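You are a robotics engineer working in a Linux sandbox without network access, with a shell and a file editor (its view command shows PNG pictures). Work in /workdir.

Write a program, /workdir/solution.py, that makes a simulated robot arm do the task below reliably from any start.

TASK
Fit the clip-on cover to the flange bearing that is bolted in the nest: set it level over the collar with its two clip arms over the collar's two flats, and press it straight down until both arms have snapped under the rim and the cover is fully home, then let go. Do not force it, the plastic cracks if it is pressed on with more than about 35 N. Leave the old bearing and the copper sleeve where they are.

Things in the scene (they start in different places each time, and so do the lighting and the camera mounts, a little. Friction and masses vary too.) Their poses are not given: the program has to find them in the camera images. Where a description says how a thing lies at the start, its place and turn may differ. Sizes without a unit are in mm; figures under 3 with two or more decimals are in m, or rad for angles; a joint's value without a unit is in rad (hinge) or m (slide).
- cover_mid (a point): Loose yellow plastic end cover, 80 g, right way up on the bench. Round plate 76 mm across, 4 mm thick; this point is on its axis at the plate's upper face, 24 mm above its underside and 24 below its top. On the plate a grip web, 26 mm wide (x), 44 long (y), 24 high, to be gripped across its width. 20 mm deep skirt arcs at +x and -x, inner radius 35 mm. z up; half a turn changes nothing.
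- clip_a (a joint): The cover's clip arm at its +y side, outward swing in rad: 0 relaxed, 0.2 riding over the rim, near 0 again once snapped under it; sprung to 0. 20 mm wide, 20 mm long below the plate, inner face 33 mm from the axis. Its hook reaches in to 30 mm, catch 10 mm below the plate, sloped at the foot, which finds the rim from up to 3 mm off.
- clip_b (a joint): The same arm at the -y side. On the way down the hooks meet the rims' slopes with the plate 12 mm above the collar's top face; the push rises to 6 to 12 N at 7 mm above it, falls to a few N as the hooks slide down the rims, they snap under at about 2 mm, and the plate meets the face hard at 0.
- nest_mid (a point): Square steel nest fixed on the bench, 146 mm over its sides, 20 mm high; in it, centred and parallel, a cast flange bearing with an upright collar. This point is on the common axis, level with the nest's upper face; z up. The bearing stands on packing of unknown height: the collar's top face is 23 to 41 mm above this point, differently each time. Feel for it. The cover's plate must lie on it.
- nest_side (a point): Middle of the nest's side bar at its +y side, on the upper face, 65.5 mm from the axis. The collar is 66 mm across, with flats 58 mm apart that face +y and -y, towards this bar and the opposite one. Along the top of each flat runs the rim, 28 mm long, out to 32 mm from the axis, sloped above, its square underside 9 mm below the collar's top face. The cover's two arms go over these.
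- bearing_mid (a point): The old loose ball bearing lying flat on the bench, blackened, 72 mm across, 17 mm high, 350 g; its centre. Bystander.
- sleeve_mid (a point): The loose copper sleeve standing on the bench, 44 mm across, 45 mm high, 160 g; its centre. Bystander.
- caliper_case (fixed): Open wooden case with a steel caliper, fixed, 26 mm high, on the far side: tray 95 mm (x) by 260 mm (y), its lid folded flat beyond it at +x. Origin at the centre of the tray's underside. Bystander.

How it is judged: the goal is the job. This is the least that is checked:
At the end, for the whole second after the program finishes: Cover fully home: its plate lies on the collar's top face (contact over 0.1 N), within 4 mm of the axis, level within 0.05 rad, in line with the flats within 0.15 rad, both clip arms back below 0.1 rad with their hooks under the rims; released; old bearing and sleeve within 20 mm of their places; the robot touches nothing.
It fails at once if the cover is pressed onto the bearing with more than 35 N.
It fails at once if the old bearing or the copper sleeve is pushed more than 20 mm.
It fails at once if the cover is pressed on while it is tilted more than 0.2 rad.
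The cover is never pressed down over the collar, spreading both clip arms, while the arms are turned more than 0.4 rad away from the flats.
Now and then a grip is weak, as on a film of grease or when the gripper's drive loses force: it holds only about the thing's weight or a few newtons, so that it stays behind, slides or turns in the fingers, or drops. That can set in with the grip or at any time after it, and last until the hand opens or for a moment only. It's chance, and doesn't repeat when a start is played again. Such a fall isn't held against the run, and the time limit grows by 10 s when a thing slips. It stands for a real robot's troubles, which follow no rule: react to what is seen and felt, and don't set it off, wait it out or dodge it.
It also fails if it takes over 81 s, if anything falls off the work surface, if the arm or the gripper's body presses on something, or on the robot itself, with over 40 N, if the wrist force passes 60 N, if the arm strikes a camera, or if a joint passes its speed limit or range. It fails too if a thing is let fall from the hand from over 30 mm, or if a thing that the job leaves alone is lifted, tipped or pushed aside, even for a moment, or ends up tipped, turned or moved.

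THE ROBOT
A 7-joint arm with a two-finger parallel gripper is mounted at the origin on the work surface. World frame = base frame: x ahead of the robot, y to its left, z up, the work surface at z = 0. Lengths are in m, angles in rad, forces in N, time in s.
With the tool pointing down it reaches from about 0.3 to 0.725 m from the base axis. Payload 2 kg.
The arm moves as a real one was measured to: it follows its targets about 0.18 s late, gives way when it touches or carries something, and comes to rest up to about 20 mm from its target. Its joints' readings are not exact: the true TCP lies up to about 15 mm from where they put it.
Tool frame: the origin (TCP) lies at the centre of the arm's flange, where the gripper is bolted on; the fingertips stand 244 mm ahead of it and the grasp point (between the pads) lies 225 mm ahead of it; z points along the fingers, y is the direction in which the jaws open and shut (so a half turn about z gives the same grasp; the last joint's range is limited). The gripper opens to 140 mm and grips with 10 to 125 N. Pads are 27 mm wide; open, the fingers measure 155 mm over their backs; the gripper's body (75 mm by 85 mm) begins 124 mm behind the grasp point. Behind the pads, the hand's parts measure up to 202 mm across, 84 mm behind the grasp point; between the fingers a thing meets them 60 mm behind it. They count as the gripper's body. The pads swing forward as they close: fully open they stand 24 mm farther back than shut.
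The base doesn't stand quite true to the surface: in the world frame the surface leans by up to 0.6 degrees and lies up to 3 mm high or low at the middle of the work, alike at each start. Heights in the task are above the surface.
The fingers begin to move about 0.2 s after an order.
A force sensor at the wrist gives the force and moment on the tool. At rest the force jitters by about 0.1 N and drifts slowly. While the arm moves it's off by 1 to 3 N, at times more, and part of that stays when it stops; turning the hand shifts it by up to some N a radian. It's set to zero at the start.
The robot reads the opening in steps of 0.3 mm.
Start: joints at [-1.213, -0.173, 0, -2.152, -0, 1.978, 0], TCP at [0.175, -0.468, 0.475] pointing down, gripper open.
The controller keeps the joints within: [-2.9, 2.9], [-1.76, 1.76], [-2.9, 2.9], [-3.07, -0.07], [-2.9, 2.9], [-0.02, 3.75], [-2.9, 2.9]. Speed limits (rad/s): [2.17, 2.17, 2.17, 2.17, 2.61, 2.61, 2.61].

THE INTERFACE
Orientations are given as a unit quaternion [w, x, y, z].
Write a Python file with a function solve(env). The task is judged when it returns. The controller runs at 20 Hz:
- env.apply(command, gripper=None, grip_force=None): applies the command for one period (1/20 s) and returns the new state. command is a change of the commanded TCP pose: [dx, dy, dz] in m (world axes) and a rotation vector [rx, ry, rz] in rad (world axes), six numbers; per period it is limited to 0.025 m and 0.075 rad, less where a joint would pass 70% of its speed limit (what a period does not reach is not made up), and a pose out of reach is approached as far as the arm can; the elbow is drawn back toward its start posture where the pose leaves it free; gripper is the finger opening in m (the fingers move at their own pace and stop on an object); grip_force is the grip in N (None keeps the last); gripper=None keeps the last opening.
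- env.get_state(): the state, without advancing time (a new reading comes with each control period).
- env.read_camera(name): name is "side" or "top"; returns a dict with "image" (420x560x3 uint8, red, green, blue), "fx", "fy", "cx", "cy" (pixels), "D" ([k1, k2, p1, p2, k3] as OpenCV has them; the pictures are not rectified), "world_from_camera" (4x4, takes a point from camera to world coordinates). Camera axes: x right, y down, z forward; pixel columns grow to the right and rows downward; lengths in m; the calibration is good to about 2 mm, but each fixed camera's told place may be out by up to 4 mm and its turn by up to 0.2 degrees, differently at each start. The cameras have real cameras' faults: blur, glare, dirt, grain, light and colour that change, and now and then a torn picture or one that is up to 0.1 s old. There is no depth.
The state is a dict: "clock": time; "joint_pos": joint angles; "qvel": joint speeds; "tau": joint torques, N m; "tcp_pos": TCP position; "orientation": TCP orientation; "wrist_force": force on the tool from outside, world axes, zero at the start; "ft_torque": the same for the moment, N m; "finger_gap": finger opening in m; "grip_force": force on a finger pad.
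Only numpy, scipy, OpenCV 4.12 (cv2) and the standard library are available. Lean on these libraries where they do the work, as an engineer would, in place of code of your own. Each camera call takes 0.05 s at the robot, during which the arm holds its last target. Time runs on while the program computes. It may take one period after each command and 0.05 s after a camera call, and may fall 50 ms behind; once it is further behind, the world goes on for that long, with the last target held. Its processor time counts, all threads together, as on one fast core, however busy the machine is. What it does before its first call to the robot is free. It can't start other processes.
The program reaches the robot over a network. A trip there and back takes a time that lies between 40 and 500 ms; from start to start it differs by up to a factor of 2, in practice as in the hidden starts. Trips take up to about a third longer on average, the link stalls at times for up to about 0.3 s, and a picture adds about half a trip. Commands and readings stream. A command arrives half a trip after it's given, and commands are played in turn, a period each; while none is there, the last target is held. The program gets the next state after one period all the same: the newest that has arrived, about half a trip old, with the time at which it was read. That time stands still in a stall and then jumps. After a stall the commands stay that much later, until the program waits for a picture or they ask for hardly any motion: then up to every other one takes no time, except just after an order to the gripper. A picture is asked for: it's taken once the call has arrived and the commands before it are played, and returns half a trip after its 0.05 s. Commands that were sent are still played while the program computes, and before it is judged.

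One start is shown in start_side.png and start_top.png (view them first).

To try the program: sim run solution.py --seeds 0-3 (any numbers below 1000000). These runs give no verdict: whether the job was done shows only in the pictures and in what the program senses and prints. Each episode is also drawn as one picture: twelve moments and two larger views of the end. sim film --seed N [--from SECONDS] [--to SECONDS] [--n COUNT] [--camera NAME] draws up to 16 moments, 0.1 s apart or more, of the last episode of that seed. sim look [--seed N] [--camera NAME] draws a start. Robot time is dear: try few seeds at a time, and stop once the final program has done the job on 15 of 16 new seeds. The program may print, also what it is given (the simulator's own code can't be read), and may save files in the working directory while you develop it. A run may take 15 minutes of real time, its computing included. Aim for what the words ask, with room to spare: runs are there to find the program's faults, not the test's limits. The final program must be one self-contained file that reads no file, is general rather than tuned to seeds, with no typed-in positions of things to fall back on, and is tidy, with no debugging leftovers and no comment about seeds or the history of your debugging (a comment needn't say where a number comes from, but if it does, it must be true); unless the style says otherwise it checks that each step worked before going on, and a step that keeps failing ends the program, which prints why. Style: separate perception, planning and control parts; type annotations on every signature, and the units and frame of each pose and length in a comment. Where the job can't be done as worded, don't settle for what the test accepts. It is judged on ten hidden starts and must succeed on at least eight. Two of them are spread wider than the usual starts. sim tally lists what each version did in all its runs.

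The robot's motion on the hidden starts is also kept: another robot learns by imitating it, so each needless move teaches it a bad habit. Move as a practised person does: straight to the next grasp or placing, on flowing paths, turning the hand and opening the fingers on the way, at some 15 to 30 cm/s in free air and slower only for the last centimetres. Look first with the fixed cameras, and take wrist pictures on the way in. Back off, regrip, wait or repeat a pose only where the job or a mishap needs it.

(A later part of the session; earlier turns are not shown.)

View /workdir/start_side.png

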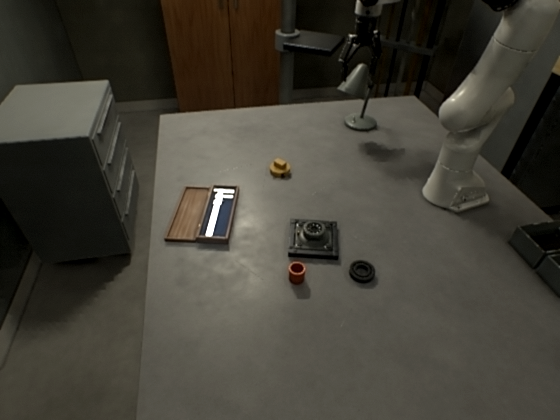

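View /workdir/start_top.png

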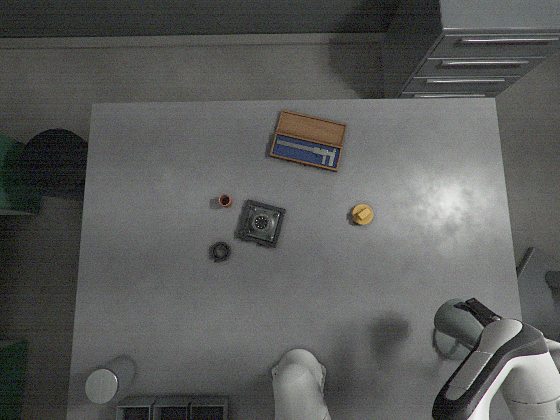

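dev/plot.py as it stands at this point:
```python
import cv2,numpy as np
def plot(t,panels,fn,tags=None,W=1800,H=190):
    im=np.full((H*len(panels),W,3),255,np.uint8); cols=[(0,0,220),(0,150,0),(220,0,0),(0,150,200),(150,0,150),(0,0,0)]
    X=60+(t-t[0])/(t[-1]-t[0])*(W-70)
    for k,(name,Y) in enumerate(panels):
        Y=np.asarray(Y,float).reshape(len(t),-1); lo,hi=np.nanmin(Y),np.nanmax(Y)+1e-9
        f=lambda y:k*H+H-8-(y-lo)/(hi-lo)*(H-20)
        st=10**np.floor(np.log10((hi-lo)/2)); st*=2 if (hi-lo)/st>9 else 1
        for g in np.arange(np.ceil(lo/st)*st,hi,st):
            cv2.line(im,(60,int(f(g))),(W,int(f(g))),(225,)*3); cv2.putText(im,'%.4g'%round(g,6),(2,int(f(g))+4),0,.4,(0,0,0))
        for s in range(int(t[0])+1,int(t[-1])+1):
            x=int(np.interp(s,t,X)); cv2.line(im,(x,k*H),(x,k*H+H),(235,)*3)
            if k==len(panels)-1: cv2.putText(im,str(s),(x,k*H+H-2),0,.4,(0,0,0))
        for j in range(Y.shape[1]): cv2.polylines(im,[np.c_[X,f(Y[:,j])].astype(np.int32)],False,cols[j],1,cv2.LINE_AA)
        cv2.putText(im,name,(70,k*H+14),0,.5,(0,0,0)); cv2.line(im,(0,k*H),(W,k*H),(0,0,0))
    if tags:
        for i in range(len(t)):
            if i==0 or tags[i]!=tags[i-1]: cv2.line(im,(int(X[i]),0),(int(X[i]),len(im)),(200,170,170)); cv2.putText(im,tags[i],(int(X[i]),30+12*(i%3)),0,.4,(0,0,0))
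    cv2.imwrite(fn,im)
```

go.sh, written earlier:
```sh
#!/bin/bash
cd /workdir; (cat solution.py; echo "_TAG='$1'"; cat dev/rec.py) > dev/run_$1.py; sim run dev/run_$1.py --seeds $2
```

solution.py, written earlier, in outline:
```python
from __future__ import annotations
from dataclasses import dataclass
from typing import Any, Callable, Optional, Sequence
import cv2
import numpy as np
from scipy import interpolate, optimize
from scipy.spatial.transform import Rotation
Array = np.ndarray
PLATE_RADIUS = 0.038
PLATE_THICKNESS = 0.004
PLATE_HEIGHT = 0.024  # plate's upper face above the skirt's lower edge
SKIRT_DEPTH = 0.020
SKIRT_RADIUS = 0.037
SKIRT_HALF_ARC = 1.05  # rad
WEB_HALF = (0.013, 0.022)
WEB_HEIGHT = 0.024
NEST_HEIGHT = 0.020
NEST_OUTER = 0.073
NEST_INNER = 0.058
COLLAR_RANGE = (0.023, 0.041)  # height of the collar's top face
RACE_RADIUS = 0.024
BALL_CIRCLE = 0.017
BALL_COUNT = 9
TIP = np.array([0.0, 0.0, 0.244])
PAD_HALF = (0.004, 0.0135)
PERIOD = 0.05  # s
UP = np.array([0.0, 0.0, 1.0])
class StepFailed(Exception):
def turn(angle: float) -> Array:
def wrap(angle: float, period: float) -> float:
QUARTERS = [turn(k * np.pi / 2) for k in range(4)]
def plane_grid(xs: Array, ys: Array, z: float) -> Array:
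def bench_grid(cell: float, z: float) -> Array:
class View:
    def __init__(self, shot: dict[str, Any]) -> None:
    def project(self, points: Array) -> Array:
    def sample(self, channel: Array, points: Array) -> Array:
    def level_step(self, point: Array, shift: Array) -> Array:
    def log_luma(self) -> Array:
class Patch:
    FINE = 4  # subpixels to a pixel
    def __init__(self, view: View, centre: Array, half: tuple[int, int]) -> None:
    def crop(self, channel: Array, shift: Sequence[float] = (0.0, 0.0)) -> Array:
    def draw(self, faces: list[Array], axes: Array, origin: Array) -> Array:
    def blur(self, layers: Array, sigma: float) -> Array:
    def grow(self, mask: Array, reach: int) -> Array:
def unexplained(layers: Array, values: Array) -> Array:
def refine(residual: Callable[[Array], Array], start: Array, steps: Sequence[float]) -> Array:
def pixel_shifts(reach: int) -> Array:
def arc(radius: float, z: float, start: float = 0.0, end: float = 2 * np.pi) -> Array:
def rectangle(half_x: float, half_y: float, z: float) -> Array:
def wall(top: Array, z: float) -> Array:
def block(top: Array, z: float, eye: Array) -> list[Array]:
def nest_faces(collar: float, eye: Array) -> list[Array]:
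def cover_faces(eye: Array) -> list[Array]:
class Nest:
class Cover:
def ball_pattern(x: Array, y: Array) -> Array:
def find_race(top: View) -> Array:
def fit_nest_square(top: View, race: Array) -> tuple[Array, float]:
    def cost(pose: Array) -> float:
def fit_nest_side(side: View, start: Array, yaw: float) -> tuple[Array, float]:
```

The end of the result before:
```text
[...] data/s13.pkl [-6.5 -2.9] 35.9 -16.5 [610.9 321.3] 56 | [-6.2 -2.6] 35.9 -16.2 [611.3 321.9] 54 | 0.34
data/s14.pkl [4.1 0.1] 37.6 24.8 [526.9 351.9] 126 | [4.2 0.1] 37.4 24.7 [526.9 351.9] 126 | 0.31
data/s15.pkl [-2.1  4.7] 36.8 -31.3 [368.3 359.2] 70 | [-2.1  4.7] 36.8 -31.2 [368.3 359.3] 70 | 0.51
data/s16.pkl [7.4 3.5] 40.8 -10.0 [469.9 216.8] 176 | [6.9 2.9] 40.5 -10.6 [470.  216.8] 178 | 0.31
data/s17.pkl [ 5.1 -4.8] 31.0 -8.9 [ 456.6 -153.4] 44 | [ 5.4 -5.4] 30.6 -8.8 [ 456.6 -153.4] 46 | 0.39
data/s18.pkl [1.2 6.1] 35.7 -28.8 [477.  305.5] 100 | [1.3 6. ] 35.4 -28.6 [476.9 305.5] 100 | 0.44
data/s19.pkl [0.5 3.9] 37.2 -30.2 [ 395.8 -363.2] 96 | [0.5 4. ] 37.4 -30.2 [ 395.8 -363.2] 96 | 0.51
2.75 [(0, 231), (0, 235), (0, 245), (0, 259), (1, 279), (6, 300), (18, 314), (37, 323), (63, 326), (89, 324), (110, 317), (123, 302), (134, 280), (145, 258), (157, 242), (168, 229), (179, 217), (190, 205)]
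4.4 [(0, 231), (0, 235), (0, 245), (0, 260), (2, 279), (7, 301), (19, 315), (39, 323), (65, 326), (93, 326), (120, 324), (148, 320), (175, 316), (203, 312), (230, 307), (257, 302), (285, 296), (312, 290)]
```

```bash
cd /workdir; dev/go.sh a 0-3
```

```text
seed 0: ran (18.36 s, 0.24 s of it while the program computed)
  peaks (forces smoothed over 0.04 s; joint_speed as a share of its limit): {'wrist_N': 13.27, 'joint_speed': 0.63}
  printed:
    Nest(position=array([ 0.5729, -0.0813,  0.02  ]), side_position=array([ 0.5704, -0.076 ,  0.02  ]), yaw=-0.5802387380598094, collar=0.03500932818747746) Cover(position=array([ 0.502, -0.366,  0.024]), yaw=0.3490658503988659, tilt=0.0, misfit=0.0) 0.46556666666666663
    touch [ 0.5023 -0.3686  0.0156] [ 0.0002 -0.0026 -0.0084] [ 0.0002 -0.0029  0.0012 -0.0153 -0.0012 -0.0097]
    grasp [ 0.0007 -0.0069 -0.0042] 0.023436000000000002 [-0.7481 -0.1588  3.0954]
    held Cover(position=array([ 0.5672, -0.0625,  0.1005]), yaw=-0.5802387380598094, tilt=0.05992714613642783, misfit=0.07331718168858407) corr [ 0.0032 -0.0135 -0.0805] [-0.0046  0.0049 -0.0035]
    end [-0.0004  0.0012] -1.0969796880262728e-05 [-2.8822  1.7695  9.2575]
    seated [-0.0003 -0.0022  0.039 ] 0.09926684939362913 0.07387273584374635
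    rec 15cf76
seed 1: ran (18.71 s, 0.27 s of it while the program computed)
  peaks (forces smoothed over 0.04 s; joint_speed as a share of its limit): {'wrist_N': 8.58, 'joint_speed': 0.32}
  printed:
    Nest(position=array([ 0.6281, -0.0128,  0.02  ]), side_position=array([ 0.6337, -0.0164,  0.02  ]), yaw=0.5373859940217267, collar=0.03623267889169144) Cover(position=array([0.5388, 0.2318, 0.024 ]), yaw=1.7802358370342162, tilt=0.0, misfit=0.0) 0.49333333333333335
    touch [0.5402 0.2299 0.0175] [ 0.0015 -0.0019 -0.0065] [ 0.0083  0.0023  0.0009 -0.0048 -0.0117 -0.0137]
    grasp [ 0.0112 -0.001  -0.0025] 0.023436000000000002 [-0.5419 -0.7309  7.9856]
    held Cover(position=array([ 0.6154, -0.0029,  0.0997]), yaw=0.5373859940217267, tilt=-0.0055548331849870755, misfit=0.03578920093804726) corr [ 0.0183 -0.0134 -0.0797] [-0.0119 -0.0026 -0.0055]
    end [-0.001   0.0039] 0.011704098562365504 [-2.6248  0.6405  2.7513]
    seated [0.0002 0.0019 0.0519] 0.07453833837601119 0.031907406354631275
    rec 1f4825
seed 2: ran (21.03 s, 0.23 s of it while the program computed)
  peaks (forces smoothed over 0.04 s; joint_speed as a share of its limit): {'wrist_N': 21.38, 'joint_speed': 0.48}
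  printed:
    Nest(position=array([ 0.5293, -0.0319,  0.02  ]), side_position=array([ 0.5312, -0.0232,  0.02  ]), yaw=-0.492331650740394, collar=0.027568802058715338) Cover(position=array([0.6108, 0.2778, 0.024 ]), yaw=2.548180707911721, tilt=0.0, misfit=0.0) 0.4877666666666666
    touch [0.6122 0.2777 0.0187] [ 0.0014 -0.0002 -0.0053] [ 0.0074  0.0067  0.0008  0.0208 -0.0107  0.0131]
    grasp [ 0.0074  0.0029 -0.0014] 0.023436000000000002 [-0.4839 -0.5867  6.5658]
    held Cover(position=array([ 0.5239, -0.024 ,  0.094 ]), yaw=-0.492331650740394, tilt=0.026095353972435283, misfit=0.0753626163640687) corr [ 0.0073  0.0008 -0.074 ] [-0.0053 -0.0022 -0.0026]
    end [-0.0021 -0.0015] -0.0027047684830667773 [-9.0336 -0.8844 19.7353]
    seated [ 0.0002 -0.0029  0.0289] 0.014027879457714497 0.07556224906652101
    rec 36057e
seed 3: ran (23.75 s, 0.22 s of it while the program computed)
  peaks (forces smoothed over 0.04 s; joint_speed as a share of its limit): {'wrist_N': 42.75, 'joint_speed': 0.38}
  printed:
    Nest(position=array([ 0.5765, -0.0398,  0.02  ]), side_position=array([ 0.5766, -0.0359,  0.02  ]), yaw=0.09406738265691224, collar=0.034406136605637565) Cover(position=array([0.4141, 0.3173, 0.024 ]), yaw=0.10471975511965978, tilt=0.0, misfit=0.0) 0.40166666666666667
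    touch [0.4152 0.3183 0.0167] [ 0.001   0.001  -0.0073] [ 0.0085  0.0054  0.0007  0.0032 -0.0187 -0.0123]
    grasp [ 0.0109  0.0043 -0.0035] 0.023436000000000002 [-0.6438 -0.1301  7.8944]
    held Cover(position=array([ 0.5614, -0.0892,  0.1009]), yaw=0.09406738265691224, tilt=0.0508478992350673, misfit=0.6271958618937928) corr [ 0.0152  0.0533 -0.0809] [-0.01   -0.002  -0.0025]
    end [0.0058 0.0003] -0.03787856418160531 [-5.4375 -0.4918 17.8255]
    seated [0.0127 0.0015 0.0005] 0.3994686611756658 0.09735380037611155
    rec 82967c
seed 0 drawn, picture: /workdir/pics/film_27_0.png
seed 1 drawn, picture: /workdir/pics/film_27_1.png
seed 2 drawn, picture: /workdir/pics/film_27_2.png
seed 3 drawn, picture: /workdir/pics/film_27_3.png
4 run
```

```bash
cd /workdir; cat > dev/a5.py <<'E'
import sys; sys.path.insert(0,'.')
from solution import *
from plot import plot
import pickle
def load(f): return pickle.load(open(f,'rb'))
def traces(f,out,t0=0,t1=99):
    L,I,N=load(f); g=lambda k:np.array([l[2][k] for l in L]); t=g('clock')
    R=Rotation.from_quat(g('orientation'),scalar_first=True); tip=g('tcp_pos')+R.apply(TIP)
    s0=I[0][2]; P=s0['tcp_pos']+np.cumsum([l[0][:3] for l in L],0); r=Rotation.from_quat(s0['orientation'],scalar_first=True); C=[]
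    for l,p in zip(L,P): r=Rotation.from_rotvec(l[0][3:])*r; C.append(p+r.apply(TIP))
    C=np.array(C); m=(t>t0)&(t<t1); ref=tip[m][-1]
    plot(t[m],[('xy',((np.c_[tip[:,:2],C[:,:2]]-np.r_[ref[:2],ref[:2]])*1e3).clip(-25,25)[m]),('z',np.c_[tip[:,2],C[:,2]][m].clip(0,.14)*1e3),('axis',R.apply([0,0,1])[m,:2]),('F',g('wrist_force')[m]),('M',g('ft_torque')[m]),('gap',np.c_[g('finger_gap')*1e3,g('grip_force')][m])],out,H=170)
def crops(fs,out):
    rows=[]
    for f in fs:
        L,I,N=load(f); c=N[0][3]['nest']['side_position']+[0,0,.05]; r=[]
        for n,sh,st,k in [i for i in I if i[0]=='side'][:6]:
            v=View(sh); x0,y0=v.project(c).astype(int)-[32,32]
            r.append(cv2.resize((255*(sh['image'][y0:y0+70,x0:x0+64,::-1]/255)**.8).astype(np.uint8),None,fx=5,fy=5,interpolation=cv2.INTER_CUBIC))
        r+= [r[0]*0]*(6-len(r)); rows.append(np.hstack(r))
    cv2.imwrite(out,np.vstack(rows))
if __name__=='__main__':
    if sys.argv[1]=='c': crops(sys.argv[2:],'/tmp/h.png')
    else: traces(sys.argv[1],sys.argv[2],*map(float,sys.argv[3:]))
E
python3 dev/a5.py c data/ra_{15cf76,1f4825,36057e,82967c}.pkl; python3 dev/a5.py data/ra_15cf76.pkl /tmp/f.png 3 16.5;python3 dev/a5.py data/ra_36057e.pkl /tmp/g.png 4 19
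```

View /tmp/h.png

View /tmp/f.png

View /tmp/g.png

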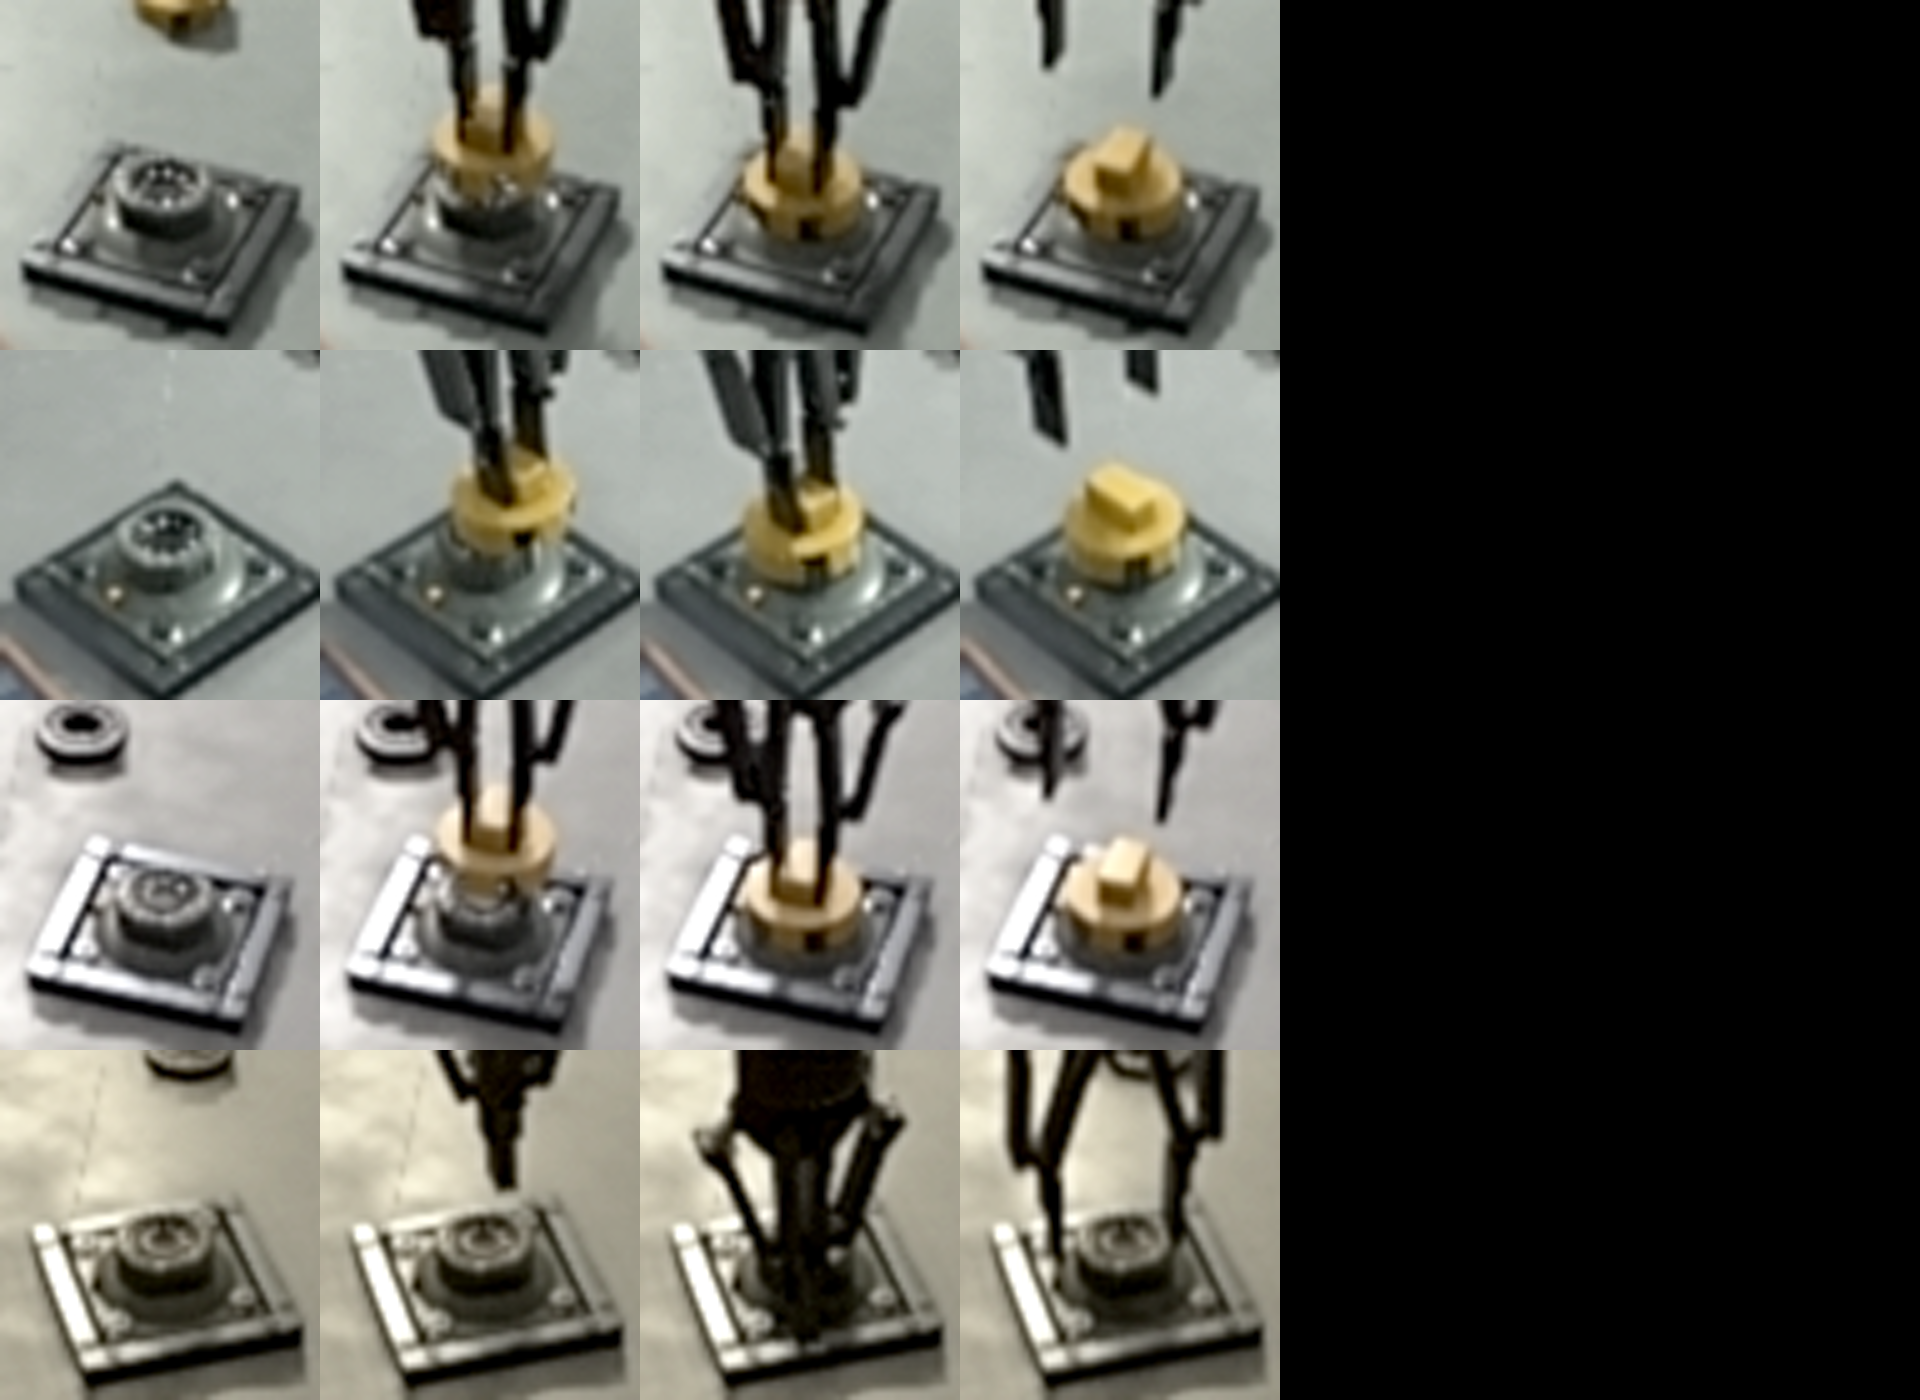

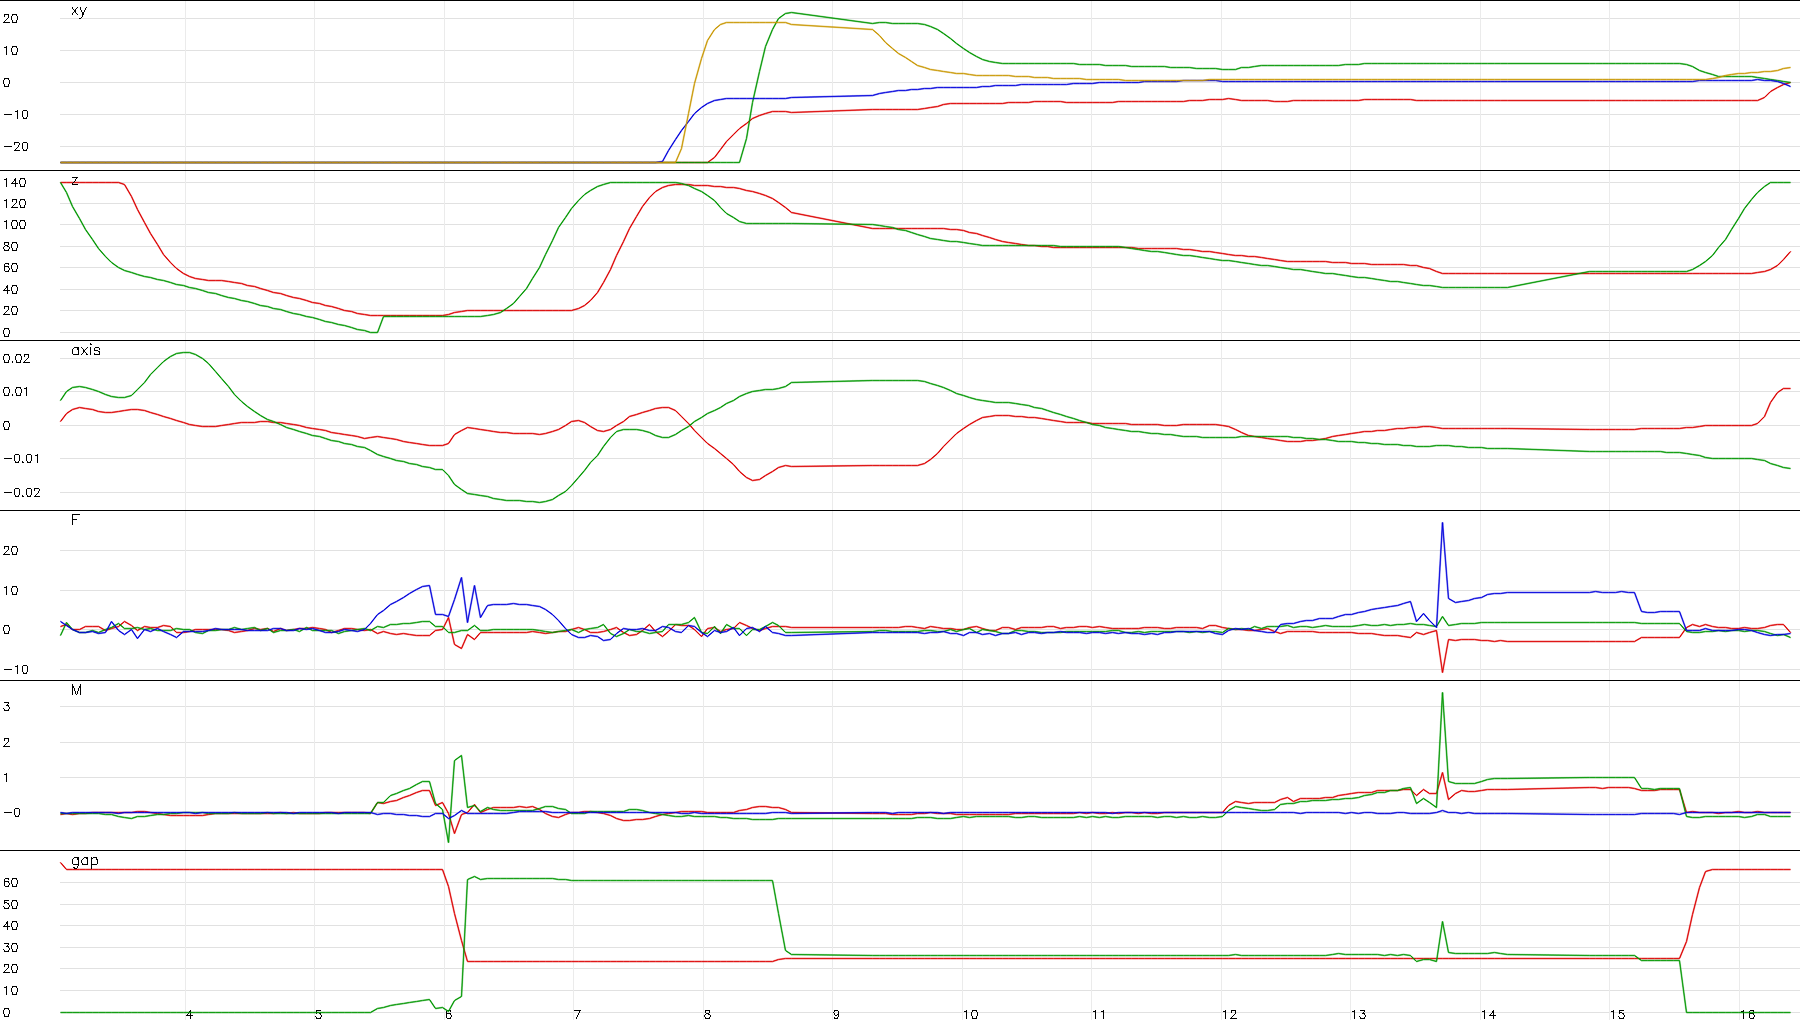

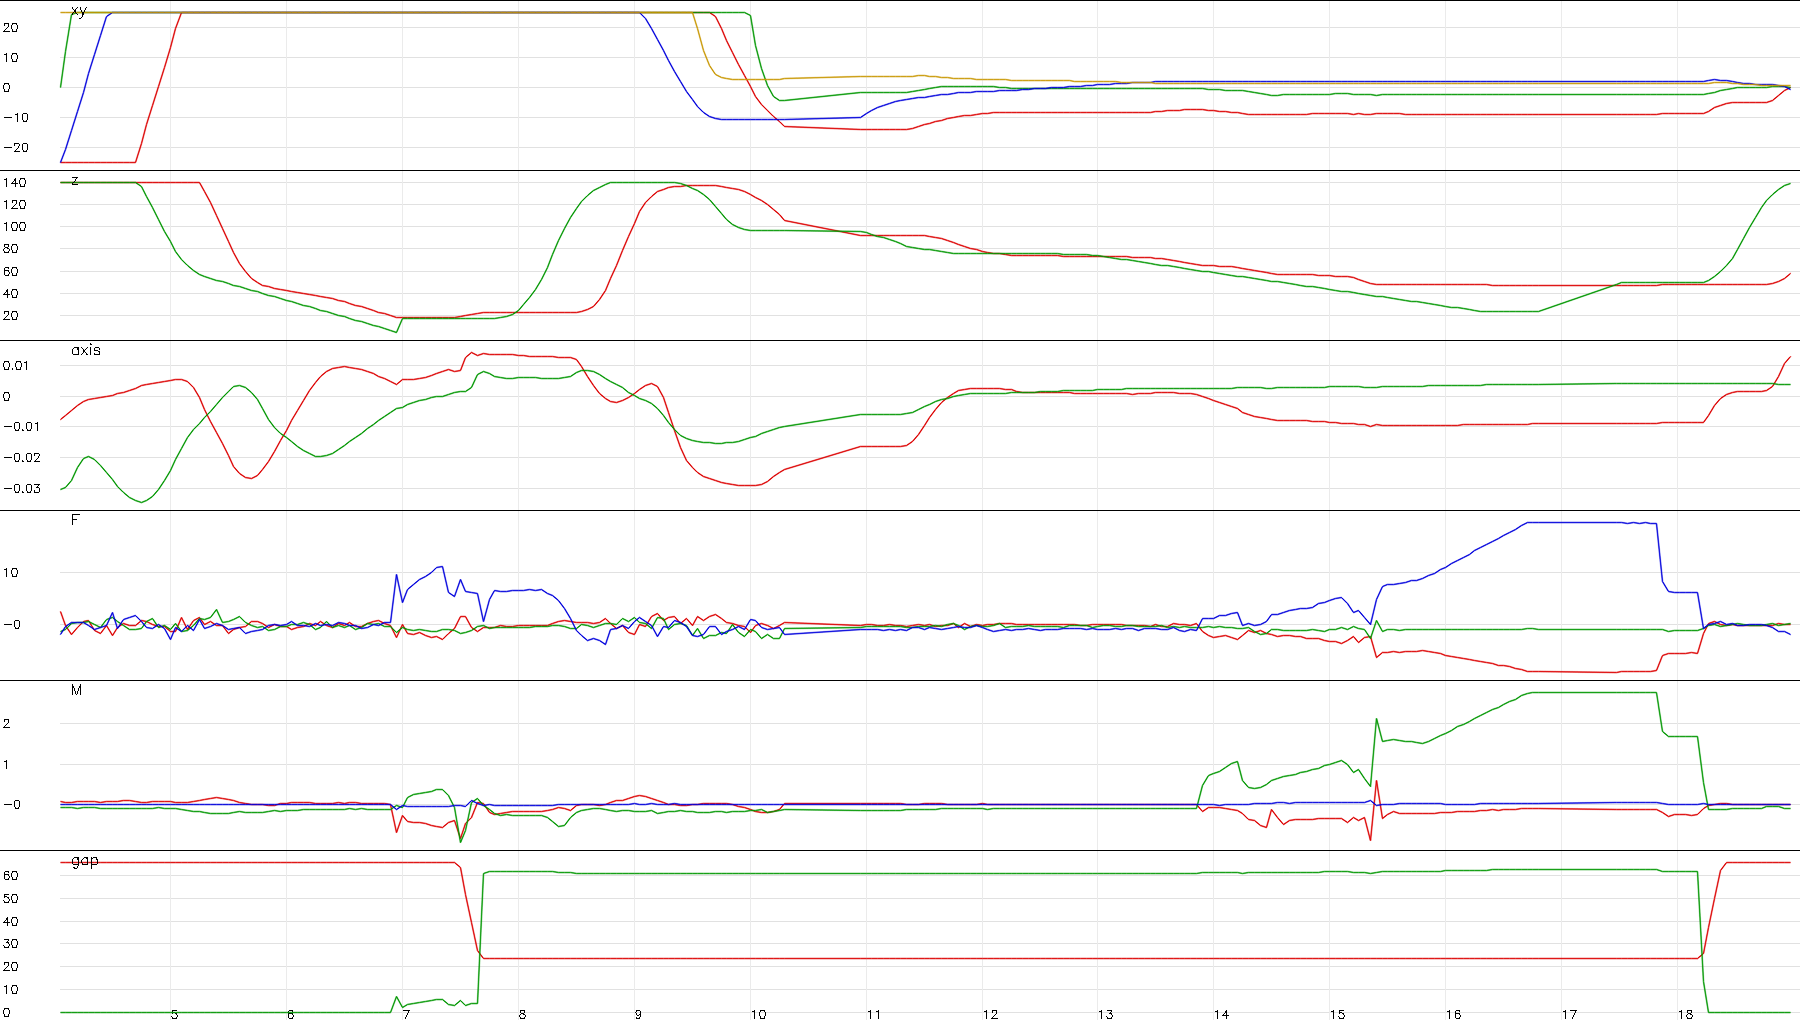

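```bash
cd /workdir; python3 dev/a5.py data/ra_82967c.pkl /tmp/f.png 4 13;python3 dev/a5.py data/ra_1f4825.pkl /tmp/g.png 4 19; sim film --seed 3 --from 6.5 --to 10 --n 8 --camera side
```

View /tmp/f.png

View /tmp/g.png

View /workdir/pics/film_27_3.png

```text
picture: /workdir/pics/part_1_3.png
```

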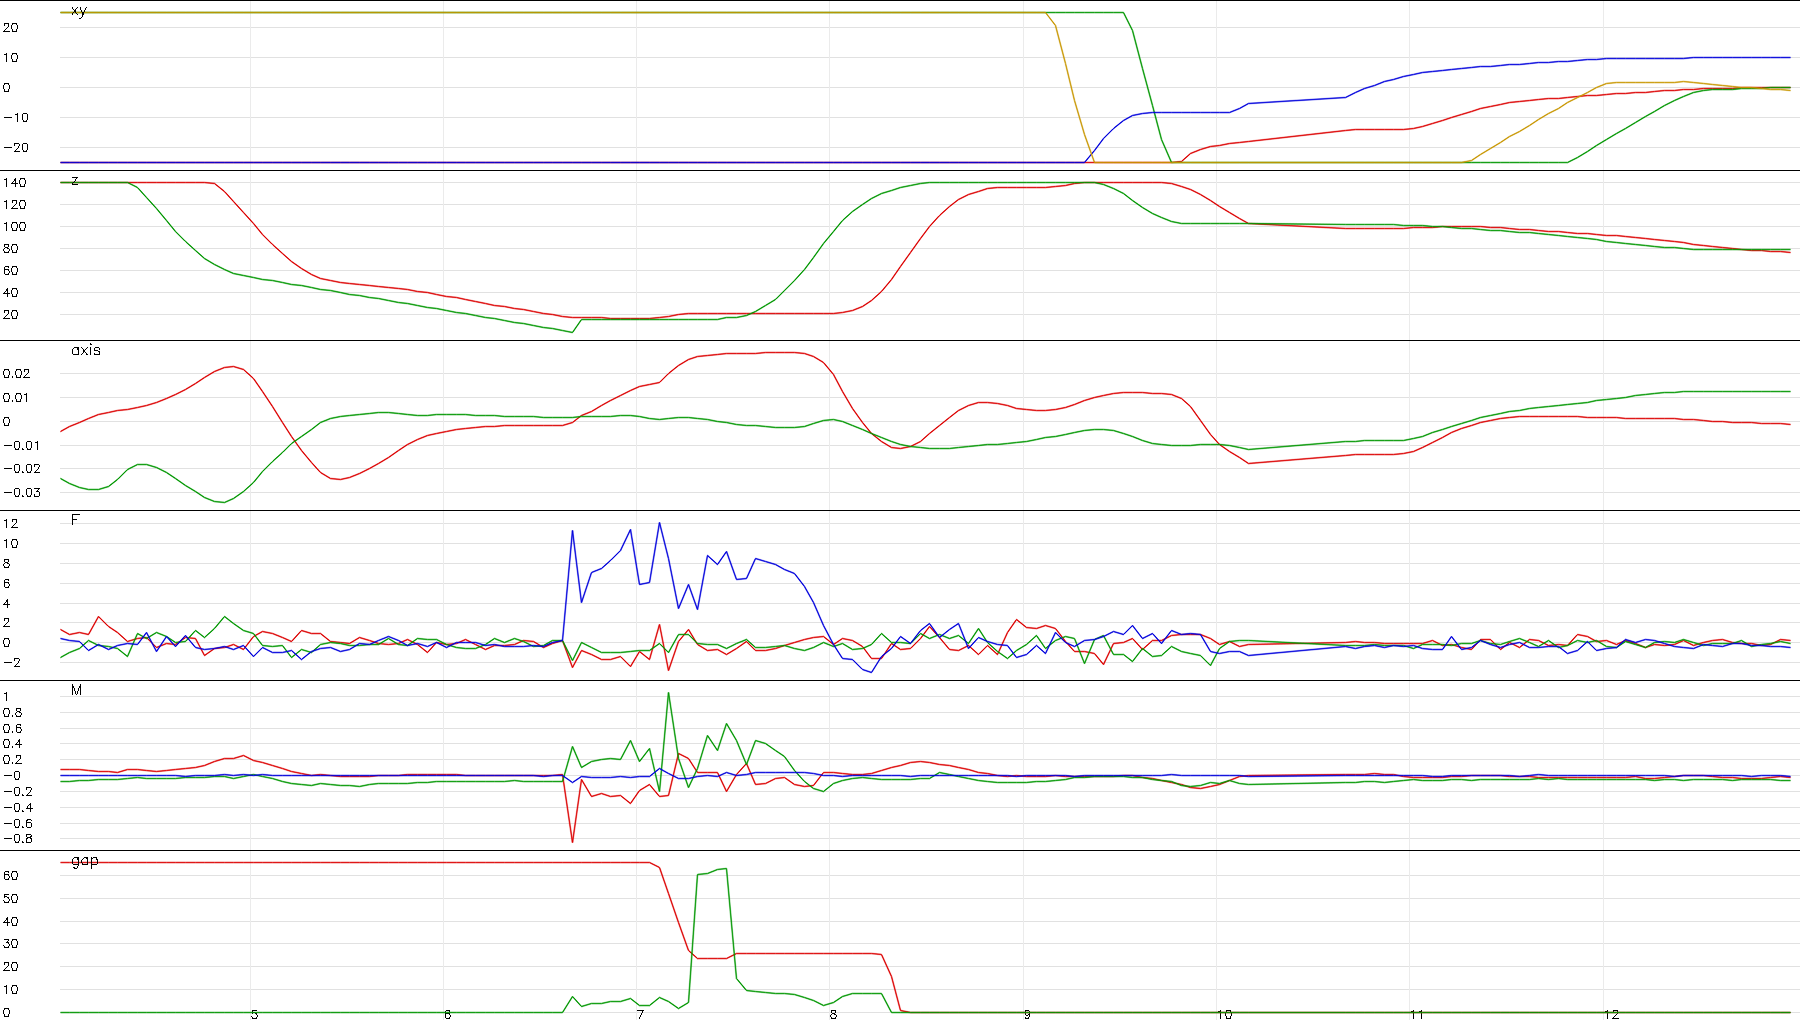

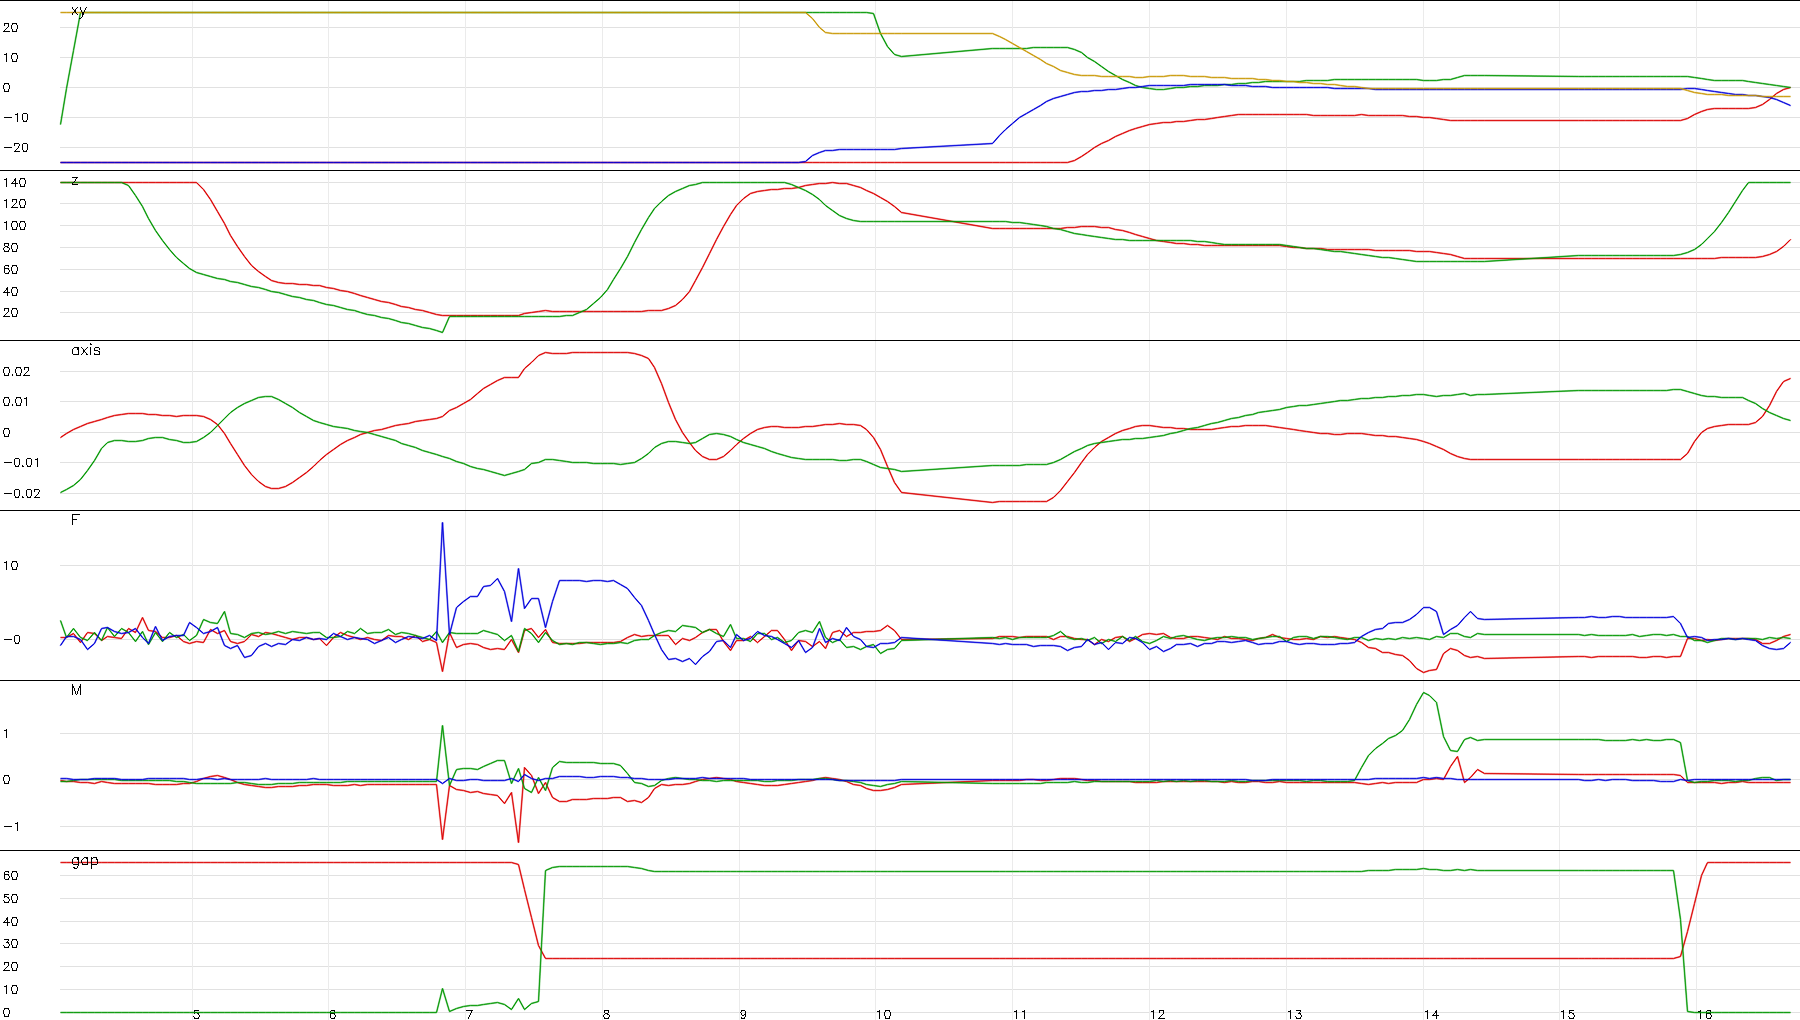

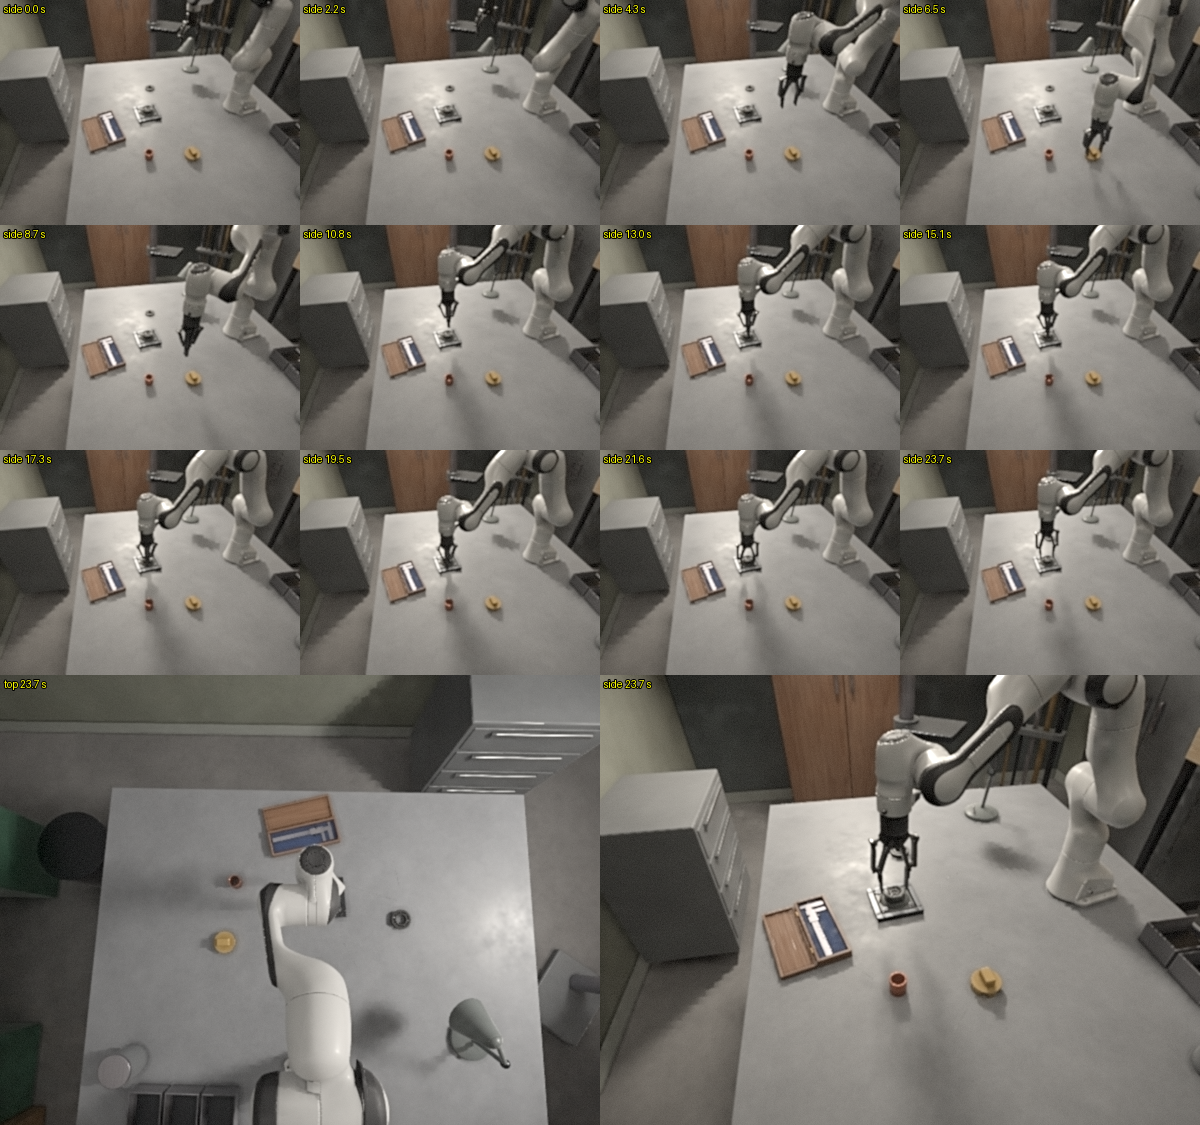

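```bash
cd /workdir; cat > dev/t3.py <<'E'
import sys; sys.path.insert(0,'.')
from solution import *
import pickle,glob,time
np.set_printoptions(precision=2,suppress=True,linewidth=200)
for f in sorted(glob.glob('data/s*.pkl')):
    d=pickle.load(open(f,'rb')); s,tp=View(d['side'][0]),View(d['top'][0]); n=find_nest(s,tp)
    k=np.arange(-.024,.0241,.001); g=plane_grid(k,k,n.collar); pat=ball_pattern(g[...,0],g[...,1])
    z=max(((tp.sample(tp.luma,(g+[dx,dy,0])@turn(n.yaw).T+n.position)*pat).sum()/abs(pat).sum() for dx in(-.001,0,.001) for dy in (-.001,0,.001)),key=abs)
    warm=cv2.GaussianBlur(tp.image[...,0]-tp.image[...,2],(0,0),.7); warm-=cv2.GaussianBlur(warm,(0,0),3)
    sc=[];
    for Q in QUARTERS:
        m=tp.sample(warm,plane_grid(np.arange(.042,.0501,.001),np.arange(-.002,.0021,.001),n.collar-.025)@(turn(n.yaw)@Q).T+n.position); sc.append(m.max())
        if len(sc)==1: at=np.unravel_index(m.argmax(),m.shape)
    sd=tp.sample(warm,plane_grid(k*2,k*2,0)+n.position).std()
    print(f,round(abs(z),1),round(np.degrees(np.angle(z))),np.array(sc)/sd,int(at[0]),int(at[1]))
E
OPENBLAS_NUM_THREADS=1 python3 dev/t3.py
cat > dev/t4.py <<'E'
import sys; sys.path.insert(0,'.')
from solution import *
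import pickle
L,I=pickle.load(open('data/e_7ecaff.pkl','rb'))
o=I[-1][1]; s,t=View(o['side'][0]),View(o['top'][0]); out=[]
for v,(x0,y0) in ((s,(320,40)),(t,(410,275))):
    a=cv2.resize(v.image[y0:y0+110,x0:x0+110,::-1].clip(0,255).astype(np.uint8),None,fx=7,fy=7,interpolation=cv2.INTER_CUBIC)
    for z,c in ((.3,(0,0,255)),(.2,(255,0,0))):
      for x in (.125,.175,.225,.275):
        for y in (-.568,-.518,-.468,-.418):
            cv2.circle(a,tuple(((v.project(np.array([x,y,z]))-[x0,y0]+.5)*7).astype(int)),5 if (x,y)==(.175,-.468) else 2,c,-1)
    out.append(a)
cv2.imwrite('/tmp/f.png',np.hstack(out))
E
python3 dev/t4.py
```

View /tmp/f.png

```text
data/s00.pkl 8.8 4 [17.21  0.77  0.81  0.34] 5 1
data/s01.pkl 8.9 -10 [15.51  0.39  0.25  0.53] 6 1
data/s02.pkl 12.1 3 [7.85 1.58 0.46 0.5 ] 6 0
data/s03.pkl 10.5 -4 [13.74  0.91  0.87  1.26] 7 1
data/s04.pkl 11.8 -6 [16.69  0.3   0.21  0.58] 4 1
data/s05.pkl 10.7 -10 [13.49  0.6   1.22  0.57] 5 2
data/s06.pkl 14.4 -10 [7.55 1.25 0.79 0.98] 6 2
data/s07.pkl 5.6 -29 [16.56  1.    0.48  0.88] 7 0
data/s08.pkl 10.0 0 [16.49  0.9   0.35  1.6 ] 5 1
data/s09.pkl 22.3 -5 [5.7  1.65 0.73 1.07] 5 3
data/s10.pkl 10.7 -7 [14.67  0.59  0.25  0.92] 5 2
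data/s11.pkl 16.4 6 [ 7.73 -0.04  0.62  1.97] 7 4
data/s12.pkl 14.6 -2 [11.76  1.08  0.8   1.27] 5 1
data/s13.pkl 10.9 -11 [7.81 1.44 0.96 0.25] 6 2
data/s14.pkl 13.6 -7 [14.87  0.4   0.66  0.78] 5 3
data/s15.pkl 11.9 0 [13.17  1.25  0.67  0.96] 3 1
data/s16.pkl 8.6 0 [ 7.03  3.06  2.09 -0.26] 5 1
data/s17.pkl 13.0 -7 [17.79  0.9   0.62  0.58] 5 0
data/s18.pkl 14.0 -11 [15.04  0.65  0.9   0.42] 5 1
data/s19.pkl 6.8 20 [15.43  0.56  0.27  0.49] 4 2
```

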